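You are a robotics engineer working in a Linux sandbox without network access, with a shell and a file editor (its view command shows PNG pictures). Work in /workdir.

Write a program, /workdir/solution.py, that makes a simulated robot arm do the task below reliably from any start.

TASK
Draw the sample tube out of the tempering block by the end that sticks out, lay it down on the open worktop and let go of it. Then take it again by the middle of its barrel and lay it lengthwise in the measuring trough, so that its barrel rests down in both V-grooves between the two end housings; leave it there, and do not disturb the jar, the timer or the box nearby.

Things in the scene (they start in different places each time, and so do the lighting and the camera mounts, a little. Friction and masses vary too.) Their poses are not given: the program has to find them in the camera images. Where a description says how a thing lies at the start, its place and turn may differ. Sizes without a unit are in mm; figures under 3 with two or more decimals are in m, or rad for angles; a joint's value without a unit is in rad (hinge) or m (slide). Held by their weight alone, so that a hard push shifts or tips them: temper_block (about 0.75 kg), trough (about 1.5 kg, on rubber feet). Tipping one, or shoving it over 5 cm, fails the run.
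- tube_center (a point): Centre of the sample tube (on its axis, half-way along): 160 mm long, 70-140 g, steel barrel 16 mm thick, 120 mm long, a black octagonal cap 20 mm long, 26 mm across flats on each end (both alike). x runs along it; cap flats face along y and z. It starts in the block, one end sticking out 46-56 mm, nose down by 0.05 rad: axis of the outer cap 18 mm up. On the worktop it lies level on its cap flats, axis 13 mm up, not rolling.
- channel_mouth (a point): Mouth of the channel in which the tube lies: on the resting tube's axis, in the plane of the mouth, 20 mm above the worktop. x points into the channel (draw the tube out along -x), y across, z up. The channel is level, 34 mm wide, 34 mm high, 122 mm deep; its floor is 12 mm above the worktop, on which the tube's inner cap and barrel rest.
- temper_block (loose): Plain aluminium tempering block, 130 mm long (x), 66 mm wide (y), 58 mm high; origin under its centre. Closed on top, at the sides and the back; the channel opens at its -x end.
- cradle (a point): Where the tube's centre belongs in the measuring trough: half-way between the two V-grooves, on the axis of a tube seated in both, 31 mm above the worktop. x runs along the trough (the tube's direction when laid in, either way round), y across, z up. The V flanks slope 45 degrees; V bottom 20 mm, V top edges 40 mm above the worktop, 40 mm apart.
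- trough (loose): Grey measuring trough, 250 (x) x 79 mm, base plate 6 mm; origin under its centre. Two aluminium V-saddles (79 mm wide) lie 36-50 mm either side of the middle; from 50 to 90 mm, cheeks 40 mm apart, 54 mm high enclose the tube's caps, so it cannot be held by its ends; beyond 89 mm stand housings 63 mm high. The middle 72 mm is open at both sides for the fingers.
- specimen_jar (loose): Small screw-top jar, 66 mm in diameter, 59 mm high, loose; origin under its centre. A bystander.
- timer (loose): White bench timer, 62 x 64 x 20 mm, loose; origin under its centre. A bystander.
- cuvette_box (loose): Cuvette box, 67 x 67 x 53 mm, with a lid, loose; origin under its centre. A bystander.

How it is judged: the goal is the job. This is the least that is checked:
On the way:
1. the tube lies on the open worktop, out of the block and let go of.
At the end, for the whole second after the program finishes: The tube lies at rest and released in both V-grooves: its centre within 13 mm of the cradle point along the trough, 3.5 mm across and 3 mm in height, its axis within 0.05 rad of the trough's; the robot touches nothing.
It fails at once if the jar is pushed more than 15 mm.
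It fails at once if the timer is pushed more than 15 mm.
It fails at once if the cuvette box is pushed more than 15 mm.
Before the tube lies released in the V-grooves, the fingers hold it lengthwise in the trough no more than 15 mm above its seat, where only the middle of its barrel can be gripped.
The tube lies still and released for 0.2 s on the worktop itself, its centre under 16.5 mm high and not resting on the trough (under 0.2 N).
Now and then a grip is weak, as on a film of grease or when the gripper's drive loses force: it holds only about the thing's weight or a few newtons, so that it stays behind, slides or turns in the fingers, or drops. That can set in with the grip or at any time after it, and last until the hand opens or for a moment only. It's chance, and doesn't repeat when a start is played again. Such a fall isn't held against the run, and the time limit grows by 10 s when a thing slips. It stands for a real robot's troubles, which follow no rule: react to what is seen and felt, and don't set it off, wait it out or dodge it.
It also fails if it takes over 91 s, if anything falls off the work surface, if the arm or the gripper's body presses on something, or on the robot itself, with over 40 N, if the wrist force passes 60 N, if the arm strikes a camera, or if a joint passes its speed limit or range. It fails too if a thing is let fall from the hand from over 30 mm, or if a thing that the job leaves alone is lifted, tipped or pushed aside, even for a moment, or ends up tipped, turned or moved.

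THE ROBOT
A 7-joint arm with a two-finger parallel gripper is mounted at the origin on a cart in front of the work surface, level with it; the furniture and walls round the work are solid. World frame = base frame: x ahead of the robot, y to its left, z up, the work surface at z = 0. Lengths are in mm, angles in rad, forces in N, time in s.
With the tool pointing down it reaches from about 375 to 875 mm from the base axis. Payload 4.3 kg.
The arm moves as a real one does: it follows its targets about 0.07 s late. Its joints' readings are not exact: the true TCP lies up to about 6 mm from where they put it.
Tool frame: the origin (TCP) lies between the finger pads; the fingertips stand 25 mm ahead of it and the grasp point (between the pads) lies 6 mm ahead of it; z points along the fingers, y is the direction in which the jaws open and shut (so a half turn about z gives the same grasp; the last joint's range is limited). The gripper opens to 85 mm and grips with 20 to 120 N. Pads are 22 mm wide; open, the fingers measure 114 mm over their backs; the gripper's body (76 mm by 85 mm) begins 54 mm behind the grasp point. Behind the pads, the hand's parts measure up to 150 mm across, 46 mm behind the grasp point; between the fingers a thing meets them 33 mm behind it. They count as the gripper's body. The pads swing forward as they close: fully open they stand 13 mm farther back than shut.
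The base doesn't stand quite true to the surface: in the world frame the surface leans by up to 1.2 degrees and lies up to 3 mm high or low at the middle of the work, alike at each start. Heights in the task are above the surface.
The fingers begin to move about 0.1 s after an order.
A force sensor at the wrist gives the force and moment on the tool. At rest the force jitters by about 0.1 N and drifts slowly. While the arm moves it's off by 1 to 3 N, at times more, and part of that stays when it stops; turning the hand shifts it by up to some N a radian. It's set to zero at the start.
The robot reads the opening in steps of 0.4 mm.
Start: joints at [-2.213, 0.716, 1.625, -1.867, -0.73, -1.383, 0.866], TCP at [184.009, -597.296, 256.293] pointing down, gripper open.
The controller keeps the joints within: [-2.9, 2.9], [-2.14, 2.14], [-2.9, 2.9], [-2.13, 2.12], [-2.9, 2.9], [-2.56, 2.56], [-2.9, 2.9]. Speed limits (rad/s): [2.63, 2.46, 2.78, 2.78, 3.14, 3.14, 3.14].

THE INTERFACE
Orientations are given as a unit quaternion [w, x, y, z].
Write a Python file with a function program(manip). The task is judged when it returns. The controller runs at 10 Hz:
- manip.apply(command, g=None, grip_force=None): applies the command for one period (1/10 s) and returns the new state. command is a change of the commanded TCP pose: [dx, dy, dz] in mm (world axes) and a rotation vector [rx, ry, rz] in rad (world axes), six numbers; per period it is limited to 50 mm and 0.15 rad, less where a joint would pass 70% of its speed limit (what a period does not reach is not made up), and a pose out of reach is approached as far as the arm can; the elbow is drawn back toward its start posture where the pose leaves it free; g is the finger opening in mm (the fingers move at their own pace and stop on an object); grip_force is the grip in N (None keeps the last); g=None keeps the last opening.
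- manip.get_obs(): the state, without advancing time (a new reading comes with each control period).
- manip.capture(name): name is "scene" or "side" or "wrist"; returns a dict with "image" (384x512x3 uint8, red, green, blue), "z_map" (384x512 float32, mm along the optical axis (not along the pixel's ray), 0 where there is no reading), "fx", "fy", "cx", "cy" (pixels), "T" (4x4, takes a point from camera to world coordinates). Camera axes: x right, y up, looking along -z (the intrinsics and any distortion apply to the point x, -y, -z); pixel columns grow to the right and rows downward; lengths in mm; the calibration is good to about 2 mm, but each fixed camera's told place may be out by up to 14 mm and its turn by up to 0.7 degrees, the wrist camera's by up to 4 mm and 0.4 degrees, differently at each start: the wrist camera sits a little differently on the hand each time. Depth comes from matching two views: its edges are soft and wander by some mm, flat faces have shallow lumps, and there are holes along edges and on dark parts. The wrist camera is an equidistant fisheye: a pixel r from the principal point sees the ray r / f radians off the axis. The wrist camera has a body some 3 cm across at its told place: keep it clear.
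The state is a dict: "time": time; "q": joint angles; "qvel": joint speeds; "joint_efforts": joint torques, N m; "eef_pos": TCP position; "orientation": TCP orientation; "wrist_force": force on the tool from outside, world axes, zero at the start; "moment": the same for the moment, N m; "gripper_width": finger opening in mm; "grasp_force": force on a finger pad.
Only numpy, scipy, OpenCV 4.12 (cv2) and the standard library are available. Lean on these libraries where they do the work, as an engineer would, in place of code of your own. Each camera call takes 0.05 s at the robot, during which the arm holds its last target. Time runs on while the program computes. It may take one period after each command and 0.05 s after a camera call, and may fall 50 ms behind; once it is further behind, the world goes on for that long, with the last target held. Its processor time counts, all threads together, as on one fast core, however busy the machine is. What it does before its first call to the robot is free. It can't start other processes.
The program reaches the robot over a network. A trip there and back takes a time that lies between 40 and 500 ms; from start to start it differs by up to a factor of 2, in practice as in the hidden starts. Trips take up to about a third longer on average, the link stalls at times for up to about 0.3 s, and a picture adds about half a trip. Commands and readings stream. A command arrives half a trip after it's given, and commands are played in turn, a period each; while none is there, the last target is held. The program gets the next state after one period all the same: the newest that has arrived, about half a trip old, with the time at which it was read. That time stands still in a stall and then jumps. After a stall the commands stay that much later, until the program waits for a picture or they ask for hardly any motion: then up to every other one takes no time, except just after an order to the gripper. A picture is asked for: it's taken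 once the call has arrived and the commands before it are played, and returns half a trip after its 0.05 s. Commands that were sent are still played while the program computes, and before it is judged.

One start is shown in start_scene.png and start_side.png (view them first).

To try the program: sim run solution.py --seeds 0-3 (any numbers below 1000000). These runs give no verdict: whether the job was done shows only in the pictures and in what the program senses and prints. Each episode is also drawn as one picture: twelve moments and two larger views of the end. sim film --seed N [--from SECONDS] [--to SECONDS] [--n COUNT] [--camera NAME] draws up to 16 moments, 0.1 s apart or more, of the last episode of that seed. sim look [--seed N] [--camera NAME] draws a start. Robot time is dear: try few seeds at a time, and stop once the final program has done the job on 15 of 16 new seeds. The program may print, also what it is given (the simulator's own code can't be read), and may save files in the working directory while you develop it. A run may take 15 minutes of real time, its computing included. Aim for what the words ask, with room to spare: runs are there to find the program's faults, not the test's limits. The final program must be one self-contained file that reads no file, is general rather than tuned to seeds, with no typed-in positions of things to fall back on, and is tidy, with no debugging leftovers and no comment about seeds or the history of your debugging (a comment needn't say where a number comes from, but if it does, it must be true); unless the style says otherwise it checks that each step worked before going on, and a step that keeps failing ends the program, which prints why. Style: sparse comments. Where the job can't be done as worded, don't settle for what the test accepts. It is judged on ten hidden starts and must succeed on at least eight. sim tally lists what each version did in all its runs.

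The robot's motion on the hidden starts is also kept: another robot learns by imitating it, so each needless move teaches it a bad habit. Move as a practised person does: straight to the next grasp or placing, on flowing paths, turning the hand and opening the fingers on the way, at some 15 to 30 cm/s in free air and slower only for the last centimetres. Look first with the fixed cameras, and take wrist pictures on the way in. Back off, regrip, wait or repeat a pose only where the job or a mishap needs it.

View /workdir/start_scene.png

View /workdir/start_side.png

```bash
cd /workdir; ls -la; sim --help; sim run --help; sim look --help; sim film --help; python -V; nproc
```

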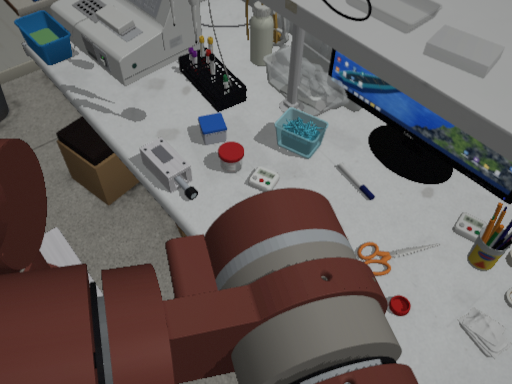

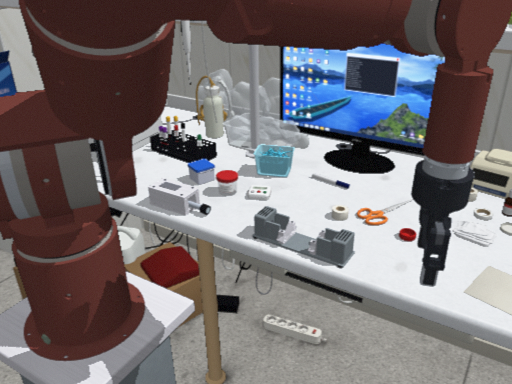

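```text
total 572
drwxr-xr-x  3 agent agent   4096 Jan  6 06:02 .
drwxr-xr-x 23 root  root    4096 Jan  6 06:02 ..
drwxr-xr-x  2 agent agent   4096 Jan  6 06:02 pics
-rw-r--r--  1 agent agent 244936 Jan  1  1970 start_scene.png
-rw-r--r--  1 agent agent 323688 Jan  1  1970 start_side.png
usage: sim [-h] {run,look,film,tally} ...

positional arguments:
  {run,look,film,tally}

options:
  -h, --help            show this help message and exit
usage: sim run [-h] [--seeds SEEDS] [--film] program

positional arguments:
  program

options:
  -h, --help     show this help message and exit
  --seeds SEEDS
  --film
usage: sim look [-h] [--seed SEED] [--camera CAMERA]

options:
  -h, --help       show this help message and exit
  --seed SEED
  --camera CAMERA
usage: sim film [-h] [--seed SEED] [--from START] [--to STOP] [--n N]
                [--camera CAMERA]

options:
  -h, --help       show this help message and exit
  --seed SEED
  --from START
  --to STOP
  --n N
  --camera CAMERA
Python 3.13.15
4
```

```bash
cd /workdir; for s in 1 2 3 4; do for c in scene side wrist; do sim look --seed $s --camera $c; done; done; ls -la pics; sim tally; python -c "import matplotlib" ; python -c "import PIL"; pip list 2>/dev/null
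```

```text
picture: /workdir/pics/look_1.png
picture: /workdir/pics/look_2.png
picture: /workdir/pics/look_3.png
picture: /workdir/pics/look_4.png
picture: /workdir/pics/look_5.png
picture: /workdir/pics/look_6.png
picture: /workdir/pics/look_7.png
picture: /workdir/pics/look_8.png
picture: /workdir/pics/look_9.png
picture: /workdir/pics/look_10.png
picture: /workdir/pics/look_11.png
picture: /workdir/pics/look_12.png
total 3404
drwxr-xr-x 2 agent agent   4096 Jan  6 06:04 .
drwxr-xr-x 3 agent agent   4096 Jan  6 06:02 ..
-rw-r--r-- 1 agent agent 242918 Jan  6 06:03 look_1.png
-rw-r--r-- 1 agent agent 236117 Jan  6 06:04 look_10.png
-rw-r--r-- 1 agent agent 317893 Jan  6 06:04 look_11.png
-rw-r--r-- 1 agent agent 301440 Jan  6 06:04 look_12.png
-rw-r--r-- 1 agent agent 319336 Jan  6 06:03 look_2.png
-rw-r--r-- 1 agent agent 297787 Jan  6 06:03 look_3.png
-rw-r--r-- 1 agent agent 249174 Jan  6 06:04 look_4.png
-rw-r--r-- 1 agent agent 322472 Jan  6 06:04 look_5.png
-rw-r--r-- 1 agent agent 303837 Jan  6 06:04 look_6.png
-rw-r--r-- 1 agent agent 243069 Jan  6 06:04 look_7.png
-rw-r--r-- 1 agent agent 323241 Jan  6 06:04 look_8.png
-rw-r--r-- 1 agent agent 302492 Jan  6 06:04 look_9.png
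no runs yet
Traceback (most recent call last):
  File "<string>", line 1, in <module>
    import matplotlib
ModuleNotFoundError: No module named 'matplotlib'
```

```bash
cd /workdir; python -c "
import cv2,numpy as np
im=[cv2.imread(f'pics/look_{i}.png') for i in range(1,13)]
print([i.shape for i in im])
cv2.imwrite('m.png',np.vstack([np.hstack(im[3*k:3*k+3]) for k in range(4)]))"
```

View /workdir/m.png

```text
[(384, 512, 3), (384, 512, 3), (384, 512, 3), (384, 512, 3), (384, 512, 3), (384, 512, 3), (384, 512, 3), (384, 512, 3), (384, 512, 3), (384, 512, 3), (384, 512, 3), (384, 512, 3)]
```

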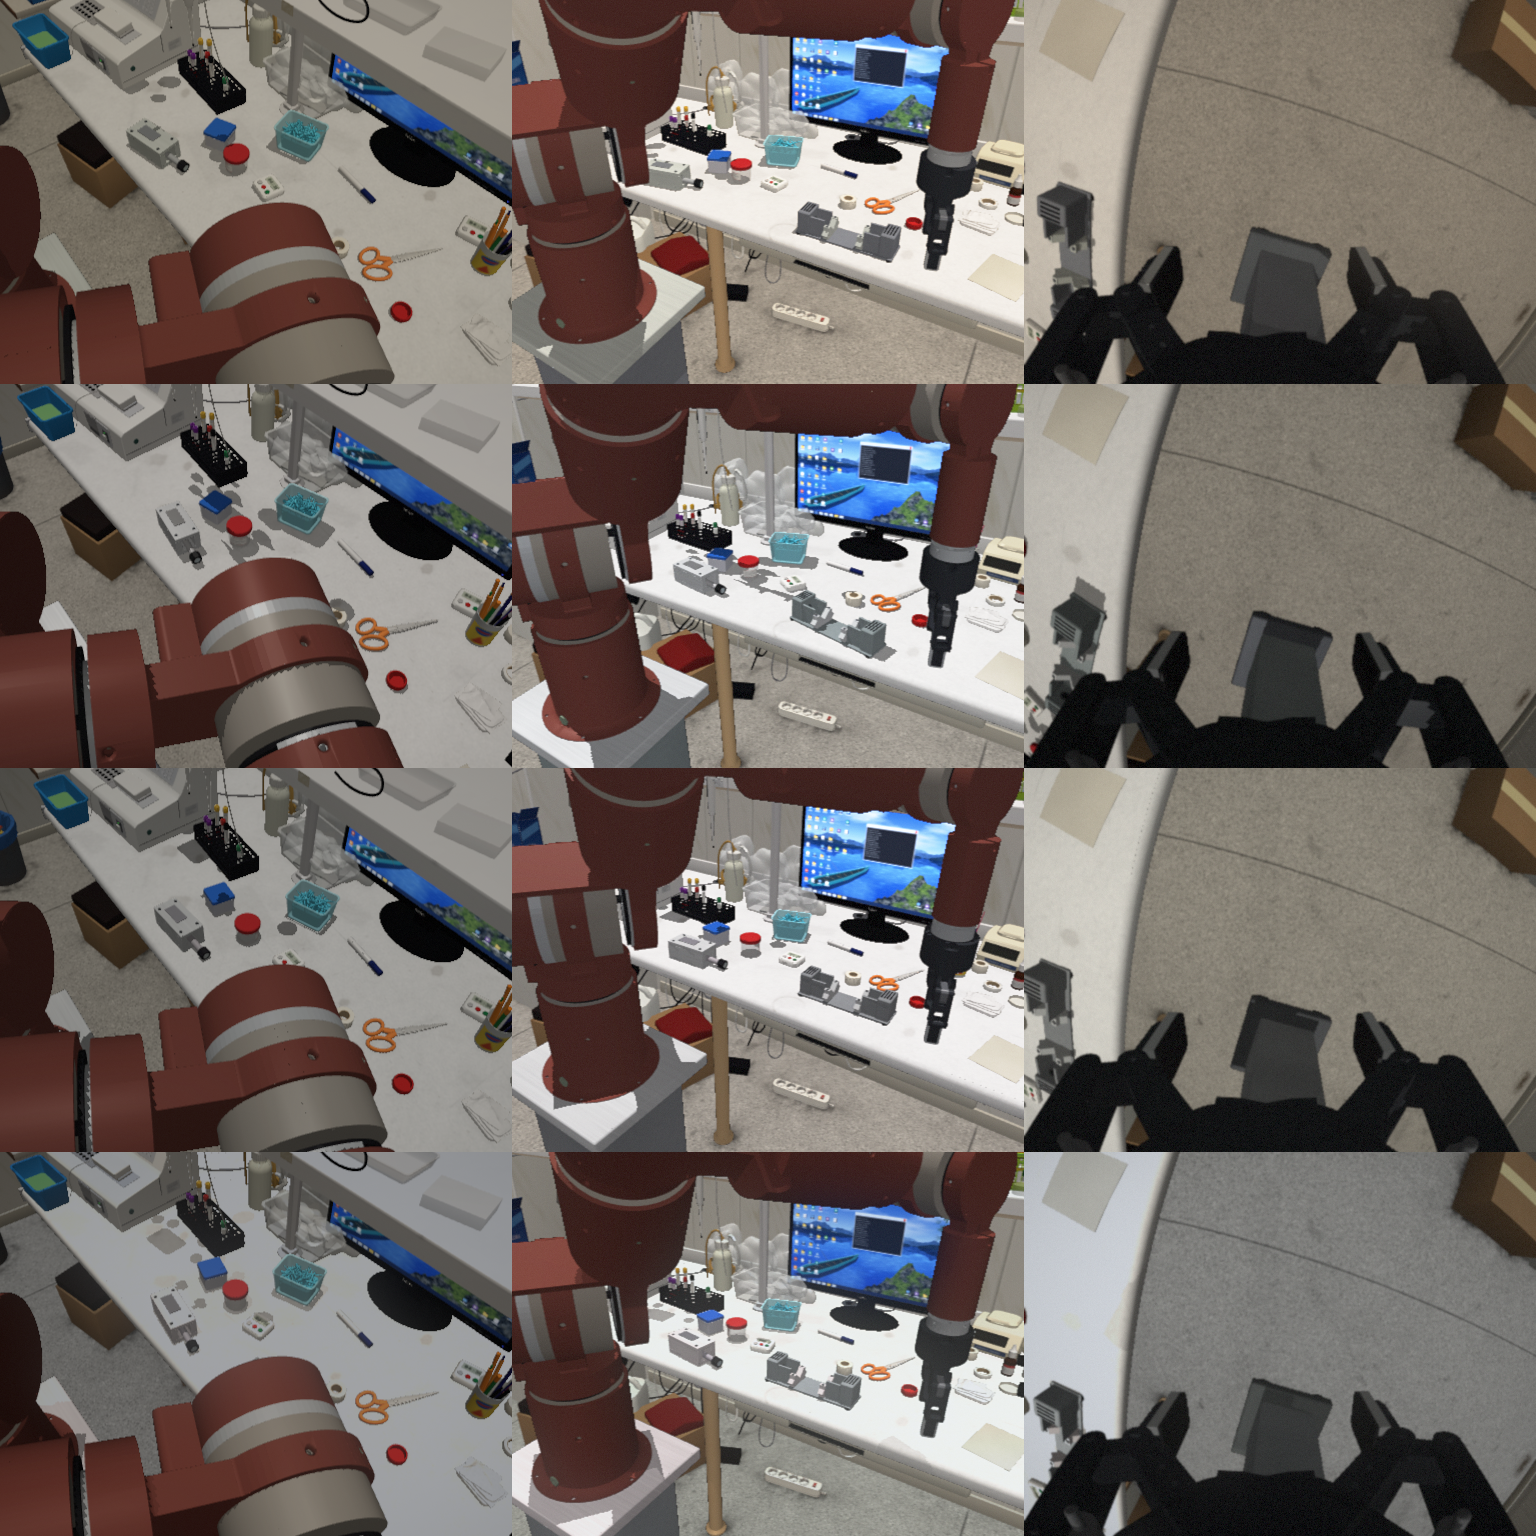

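```bash
cd /workdir; mkdir -p data; cat > grab.py <<'E'
import numpy as np, pickle, os, time
def program(manip):
    d={'obs':manip.get_obs()}
    for n in ('scene','side','wrist'):
        d[n]=manip.capture(n); print(n, manip.get_obs()['time'])
    k=len([f for f in os.listdir('/workdir/data') if f.startswith('s')])
    pickle.dump(d,open(f'/workdir/data/s{k}_{os.getpid()}.pkl','wb'))
    print(d['obs'])
    for n in ('scene','side','wrist'):
        print({k:v for k,v in d[n].items() if k not in('image','z_map')})
E
time sim run grab.py --seeds 0-5; ls data
```

```text
seed 0: ran (3.0 s)
  peaks (forces smoothed over 0.04 s; joint_speed as a share of its limit): {'wrist_N': 0.03, 'joint_speed': 0.0}
  printed:
    scene 0.3833
    side 1.0
    wrist 1.5083
    {'time': 0.0, 'q': array([-2.21342121,  0.71622221,  1.62431825, -1.86707699, -0.72986268,
           -1.38331542,  0.86590986]), 'qvel': array([-8.20039243e-04, -3.89617797e-04, -7.85388242e-04,  3.65808921e-04,
            3.39542856e-04,  1.08548063e-03,  3.82452373e-05]), 'joint_efforts': array([ 1.59797757e+00, -1.16677898e+02,  2.70460371e+01,  2.35185012e+01,
           -1.60536221e+00,  3.29554967e-02,  9.72603622e-03]), 'eef_pos': array([ 183.87283757, -597.13348823,  255.90697471]), 'orientation': array([-3.29026204e-04,  8.04471655e-01, -5.93990913e-01, -2.07643863e-04]), 'wrist_force': array([0., 0., 0.]), 'moment': array([-0.00281752, -0.00182248, -0.00423799]), 'grasp_force': 0.0, 'gripper_width': 85.352}
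    {'fx': 478.80245139958754, 'fy': 478.80245139958754, 'cx': 250.68737785438552, 'cy': 192.91205296959643, 'T': array([[ 7.72517880e-01,  5.13667945e-01, -3.73311354e-01,
             1.02797399e+02],
           [-6.34097928e-01,  5.92831629e-01, -4.96457931e-01,
            -6.39758388e+02],
           [-3.37037477e-02,  6.20238585e-01,  7.83688813e-01,
             9.16004850e+02],
           [ 0.00000000e+00,  0.00000000e+00,  0.00000000e+00,
             1.00000000e+00]])}
    {'fx': 476.54857568464865, 'fy': 476.54857568464865, 'cx': 257.99746015826156, 'cy': 190.40138978446674, 'T': array([[ 5.16081599e-01,  4.18708216e-01, -7.47223670e-01,
            -4.62295204e+02],
           [-8.56146072e-01,  2.25728614e-01, -4.64823081e-01,
            -7.03816456e+02],
           [-2.59554800e-02,  8.79619249e-01,  4.74969778e-01,
             6.67591024e+02],
           [ 0.00000000e+00,  0.00000000e+00,  0.00000000e+00,
             1.00000000e+00]])}
    {'fx': 297.3186396354542, 'fy': 297.3186396354542, 'cx': 252.17590158046286, 'cy': 192.28996775621889, 'T': array([[-9.55808125e-01,  2.80773513e-01,  8.71611330e-02,
             2.02851587e+02],
           [-2.93991145e-01, -9.13024910e-01, -2.82762656e-01,
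            -6.71699810e+02],
           [ 1.88021363e-04, -2.95891445e-01,  9.55221554e-01,
             3.73964447e+02],
           [ 0.00000000e+00,  0.00000000e+00,  0.00000000e+00,
             1.00000000e+00]])}
seed 1: ran (2.68 s)
  peaks (forces smoothed over 0.04 s; joint_speed as a share of its limit): {'wrist_N': 0.03, 'joint_speed': 0.0}
  printed:
    scene 0.3
    side 0.775
    wrist 1.2417
    {'time': 0.0, 'q': array([-2.21341479,  0.71622809,  1.6243093 , -1.86708338, -0.72986087,
           -1.38329844,  0.86589717]), 'qvel': array([-6.91833896e-04, -6.40221197e-05,  8.87299505e-04,  1.12426546e-03,
            4.49595189e-04,  4.19994793e-04,  2.89422880e-04]), 'joint_efforts': array([ 1.59939685e+00, -1.16667338e+02,  2.70511141e+01,  2.35310726e+01,
           -1.59595485e+00,  3.70115557e-02,  9.56068364e-03]), 'eef_pos': array([ 183.87780018, -597.13134799,  255.90048348]), 'orientation': array([-3.34634826e-04,  8.04476465e-01, -5.93984397e-01, -2.04905536e-04]), 'wrist_force': array([0., 0., 0.]), 'moment': array([ 0.0041821 , -0.00956844,  0.00283092]), 'grasp_force': 0.0, 'gripper_width': 85.352}
    {'fx': 478.80245139958754, 'fy': 478.80245139958754, 'cx': 250.68737785438552, 'cy': 192.91205296959643, 'T': array([[ 7.79072413e-01,  4.91417803e-01, -3.89300294e-01,
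             1.22354098e+02],
           [-6.26864465e-01,  6.01358029e-01, -4.95388194e-01,
            -6.19082891e+02],
           [-9.33372028e-03,  6.29981796e-01,  7.76553809e-01,
             9.10547142e+02],
           [ 0.00000000e+00,  0.00000000e+00,  0.00000000e+00,
             1.00000000e+00]])}
    {'fx': 476.54857568464865, 'fy': 476.54857568464865, 'cx': 257.99746015826156, 'cy': 190.40138978446674, 'T': array([[ 5.16622545e-01,  4.35129000e-01, -7.37403485e-01,
            -4.44143506e+02],
           [-8.56169518e-01,  2.53829558e-01, -4.50049234e-01,
            -6.99444487e+02],
           [-8.65467239e-03,  8.63847967e-01,  5.03678258e-01,
             6.91458158e+02],
           [ 0.00000000e+00,  0.00000000e+00,  0.00000000e+00,
             1.00000000e+00]])}
    {'fx': 297.3186396354542, 'fy': 297.3186396354542, 'cx': 252.17590158046286, 'cy': 192.28996775621889, 'T': array([[-9.55808104e-01,  2.80773620e-01,  8.71610181e-02,
             2.02850783e+02],
           [-2.93991213e-01, -9.13024904e-01, -2.82762605e-01,
            -6.71700034e+02],
           [ 1.87900194e-04, -2.95891363e-01,  9.55221580e-01,
             3.73964867e+02],
           [ 0.00000000e+00,  0.00000000e+00,  0.00000000e+00,
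             1.00000000e+00]])}
seed 2: ran (2.35 s)
  peaks (forces smoothed over 0.04 s; joint_speed as a share of its limit): {'wrist_N': 0.03, 'joint_speed': 0.0}
  printed:
    scene 0.2417
    side 0.5917
    wrist 0.95
    {'time': 0.0, 'q': array([-2.21340615,  0.71622831,  1.62431343, -1.86707759, -0.72986785,
           -1.38329329,  0.86590145]), 'qvel': array([ 6.03215496e-04,  2.85781611e-04,  4.66109231e-04, -2.73353089e-04,
            3.41365987e-04, -2.73521483e-05,  1.84125236e-05]), 'joint_efforts': array([ 1.59778706e+00, -1.16677031e+02,  2.70353302e+01,  2.35183860e+01,
           -1.60246898e+00,  3.36722382e-02, -1.69705944e-03]), 'eef_pos': array([ 183.88638047, -597.13478917,  255.90365212]), 'orientation': array([-3.32120996e-04,  8.04477947e-01, -5.93982393e-01, -1.98080122e-04]), 'wrist_force': array([0., 0., 0.]), 'moment': array([ 0.00105325,  0.00549485, -0.0029927 ]), 'grasp_force': 0.0, 'gripper_width': 85.352}
    {'fx': 478.80245139958754, 'fy': 478.80245139958754, 'cx': 250.68737785438552, 'cy': 192.91205296959643, 'T': array([[ 7.84235766e-01,  4.89297074e-01, -3.81526717e-01,
             9.55787470e+01],
           [-6.20416673e-01,  6.10892841e-01, -4.91826279e-01,
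            -6.33606475e+02],
           [-7.57721920e-03,  6.22413295e-01,  7.82652078e-01,
             9.16715138e+02],
           [ 0.00000000e+00,  0.00000000e+00,  0.00000000e+00,
             1.00000000e+00]])}
    {'fx': 476.54857568464865, 'fy': 476.54857568464865, 'cx': 257.99746015826156, 'cy': 190.40138978446674, 'T': array([[ 5.35723258e-01,  4.01503153e-01, -7.42829597e-01,
            -4.36902399e+02],
           [-8.44146930e-01,  2.33394719e-01, -4.82641550e-01,
            -6.99600086e+02],
           [-2.04095994e-02,  8.85619627e-01,  4.63962633e-01,
             6.87856659e+02],
           [ 0.00000000e+00,  0.00000000e+00,  0.00000000e+00,
             1.00000000e+00]])}
    {'fx': 297.3186396354542, 'fy': 297.3186396354542, 'cx': 252.17590158046286, 'cy': 192.28996775621889, 'T': array([[-9.55808020e-01,  2.80773786e-01,  8.71614049e-02,
             2.02855267e+02],
           [-2.93991486e-01, -9.13024827e-01, -2.82762571e-01,
            -6.71699046e+02],
           [ 1.88209219e-04, -2.95891444e-01,  9.55221554e-01,
             3.73962449e+02],
           [ 0.00000000e+00,  0.00000000e+00,  0.00000000e+00,
             1.00000000e+00]])}
seed 3: ran (2.83 s)
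  peaks (forces smoothed over 0.04 s; joint_speed as a share of its limit): {'wrist_N': 0.03, 'joint_speed': 0.0}
  printed:
    scene 0.3583
    side 0.875
    wrist 1.3583
    {'time': 0.0, 'q': array([-2.21341238,  0.71622716,  1.62430702, -1.86707832, -0.72985223,
           -1.38330182,  0.86590347]), 'qvel': array([ 1.45575759e-04,  4.58814245e-04, -2.32314236e-04, -6.92232909e-05,
           -8.33912356e-05, -7.78939510e-04, -9.59195051e-05]), 'joint_efforts': array([ 1.60850895e+00, -1.16672521e+02,  2.70408439e+01,  2.35087414e+01,
           -1.60274354e+00,  3.98019490e-02,  1.17647525e-02]), 'eef_pos': array([ 183.87875882, -597.12978184,  255.90114342]), 'orientation': array([-3.38041771e-04,  8.04473334e-01, -5.93988635e-01, -2.06365577e-04]), 'wrist_force': array([0., 0., 0.]), 'moment': array([-0.00278337, -0.00386938, -0.00591696]), 'grasp_force': 0.0, 'gripper_width': 85.352}
    {'fx': 478.80245139958754, 'fy': 478.80245139958754, 'cx': 250.68737785438552, 'cy': 192.91205296959643, 'T': array([[ 8.09775105e-01,  4.50857327e-01, -3.75488947e-01,
             1.07802492e+02],
           [-5.86566912e-01,  6.37616112e-01, -4.99384572e-01,
            -6.20082154e+02],
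           [ 1.42666088e-02,  6.24638587e-01,  7.80783644e-01,
             9.21263351e+02],
           [ 0.00000000e+00,  0.00000000e+00,  0.00000000e+00,
             1.00000000e+00]])}
    {'fx': 476.54857568464865, 'fy': 476.54857568464865, 'cx': 257.99746015826156, 'cy': 190.40138978446674, 'T': array([[ 5.45631823e-01,  3.87164201e-01, -7.43229302e-01,
            -4.62589688e+02],
           [-8.37306241e-01,  2.88587779e-01, -4.64365537e-01,
            -6.98499879e+02],
           [ 3.47011810e-02,  8.75683148e-01,  4.81637678e-01,
             6.86310660e+02],
           [ 0.00000000e+00,  0.00000000e+00,  0.00000000e+00,
             1.00000000e+00]])}
    {'fx': 297.3186396354542, 'fy': 297.3186396354542, 'cx': 252.17590158046286, 'cy': 192.28996775621889, 'T': array([[-9.55808139e-01,  2.80773521e-01,  8.71609448e-02,
             2.02852975e+02],
           [-2.93991097e-01, -9.13024969e-01, -2.82762516e-01,
            -6.71699362e+02],
           [ 1.87891571e-04, -2.95891257e-01,  9.55221612e-01,
             3.73965064e+02],
           [ 0.00000000e+00,  0.00000000e+00,  0.00000000e+00,
             1.00000000e+00]])}
seed 4: ran (2.58 s)
  peaks (forces smoothed over 0.04 s; joint_speed as a share of its limit): {'wrist_N': 0.03, 'joint_speed': 0.0}
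  printed:
    scene 0.2917
    side 0.725
    wrist 1.15
    {'time': 0.0, 'q': array([-2.21341328,  0.71622837,  1.62431161, -1.86707317, -0.72985953,
           -1.38330226,  0.86588954]), 'qvel': array([-1.96797948e-04, -4.15849262e-04, -4.61794895e-04,  5.72579003e-04,
            2.52860541e-04, -4.21114277e-04, -9.81926718e-05]), 'joint_efforts': array([ 1.60157696e+00, -1.16685578e+02,  2.70369846e+01,  2.35203227e+01,
           -1.60754775e+00,  4.75752200e-02, -4.25539416e-03]), 'eef_pos': array([ 183.8800144 , -597.13396297,  255.9039033 ]), 'orientation': array([-3.35219004e-04,  8.04477638e-01, -5.93982808e-01, -2.02305668e-04]), 'wrist_force': array([0., 0., 0.]), 'moment': array([ 0.01099026, -0.00789366,  0.01180228]), 'grasp_force': 0.0, 'gripper_width': 85.352}
    {'fx': 478.80245139958754, 'fy': 478.80245139958754, 'cx': 250.68737785438552, 'cy': 192.91205296959643, 'T': array([[ 7.80002024e-01,  5.03054144e-01, -3.72200713e-01,
             1.13698727e+02],
           [-6.25747105e-01,  6.21190807e-01, -4.71765346e-01,
            -6.11536358e+02],
           [-6.11585109e-03,  6.00881443e-01,  7.99314761e-01,
             9.39422257e+02],
           [ 0.00000000e+00,  0.00000000e+00,  0.00000000e+00,
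             1.00000000e+00]])}
    {'fx': 476.54857568464865, 'fy': 476.54857568464865, 'cx': 257.99746015826156, 'cy': 190.40138978446674, 'T': array([[ 5.26120878e-01,  4.01476176e-01, -7.49675731e-01,
            -4.55483433e+02],
           [-8.50292683e-01,  2.62975734e-01, -4.55901433e-01,
            -7.00920795e+02],
           [ 1.41129619e-02,  8.77303051e-01,  4.79729279e-01,
             6.92420148e+02],
           [ 0.00000000e+00,  0.00000000e+00,  0.00000000e+00,
             1.00000000e+00]])}
    {'fx': 297.3186396354542, 'fy': 297.3186396354542, 'cx': 252.17590158046286, 'cy': 192.28996775621889, 'T': array([[-9.55808159e-01,  2.80773353e-01,  8.71612705e-02,
             2.02848525e+02],
           [-2.93991033e-01, -9.13024963e-01, -2.82762602e-01,
            -6.71700563e+02],
           [ 1.88211971e-04, -2.95891434e-01,  9.55221558e-01,
             3.73965160e+02],
           [ 0.00000000e+00,  0.00000000e+00,  0.00000000e+00,
             1.00000000e+00]])}
seed 5: ran (2.9 s)
  peaks (forces smoothed over 0.04 s; joint_speed as a share of its limit): {'wrist_N': 0.03, 'joint_speed': 0.0}
  printed:
    scene 0.3417
    side 0.9
    wrist 1.4417
    {'time': 0.0, 'q': array([-2.21341189,  0.71622156,  1.62430995, -1.86708811, -0.72985831,
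           -1.38331033,  0.86588759]), 'qvel': array([-0.00037333, -0.00080368,  0.00020731,  0.00035214,  0.00030306,
           -0.00135125, -0.00060651]), 'joint_efforts': array([ 1.60598181e+00, -1.16688143e+02,  2.70466637e+01,  2.35038804e+01,
           -1.60945346e+00,  3.10494989e-02,  1.40357091e-02]), 'eef_pos': array([ 183.87532038, -597.1270921 ,  255.90148941]), 'orientation': array([-3.31120557e-04,  8.04481093e-01, -5.93978128e-01, -2.12569159e-04]), 'wrist_force': array([0., 0., 0.]), 'moment': array([-0.0009288 ,  0.00248611,  0.00398526]), 'grasp_force': 0.0, 'gripper_width': 85.352}
    {'fx': 478.80245139958754, 'fy': 478.80245139958754, 'cx': 250.68737785438552, 'cy': 192.91205296959643, 'T': array([[ 7.64877333e-01,  5.05324438e-01, -3.99512049e-01,
             1.13484817e+02],
           [-6.44017807e-01,  5.86119499e-01, -4.91635025e-01,
            -6.07061715e+02],
           [-1.42733904e-02,  6.33333360e-01,  7.73747456e-01,
             9.13500527e+02],
           [ 0.00000000e+00,  0.00000000e+00,  0.00000000e+00,
             1.00000000e+00]])}
    {'fx': 476.54857568464865, 'fy': 476.54857568464865, 'cx': 257.99746015826156, 'cy': 190.40138978446674, 'T': array([[ 5.50942808e-01,  4.08754253e-01, -7.27586409e-01,
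            -4.37728482e+02],
           [-8.34230852e-01,  2.45904246e-01, -4.93548364e-01,
            -7.10508123e+02],
           [-2.28234052e-02,  8.78891951e-01,  4.76474585e-01,
             6.81781240e+02],
           [ 0.00000000e+00,  0.00000000e+00,  0.00000000e+00,
             1.00000000e+00]])}
    {'fx': 297.3186396354542, 'fy': 297.3186396354542, 'cx': 252.17590158046286, 'cy': 192.28996775621889, 'T': array([[-9.55808162e-01,  2.80773400e-01,  8.71610844e-02,
             2.02855942e+02],
           [-2.93991023e-01, -9.13024941e-01, -2.82762684e-01,
            -6.71698902e+02],
           [ 1.88004010e-04, -2.95891457e-01,  9.55221550e-01,
             3.73962436e+02],
           [ 0.00000000e+00,  0.00000000e+00,  0.00000000e+00,
             1.00000000e+00]])}
6 run
s0_1035.pkl
s1_1039.pkl
s2_1038.pkl
s3_1036.pkl
s4_1067.pkl
s5_1070.pkl

real	0m44.565s
user	0m0.059s
sys	0m0.024s
```

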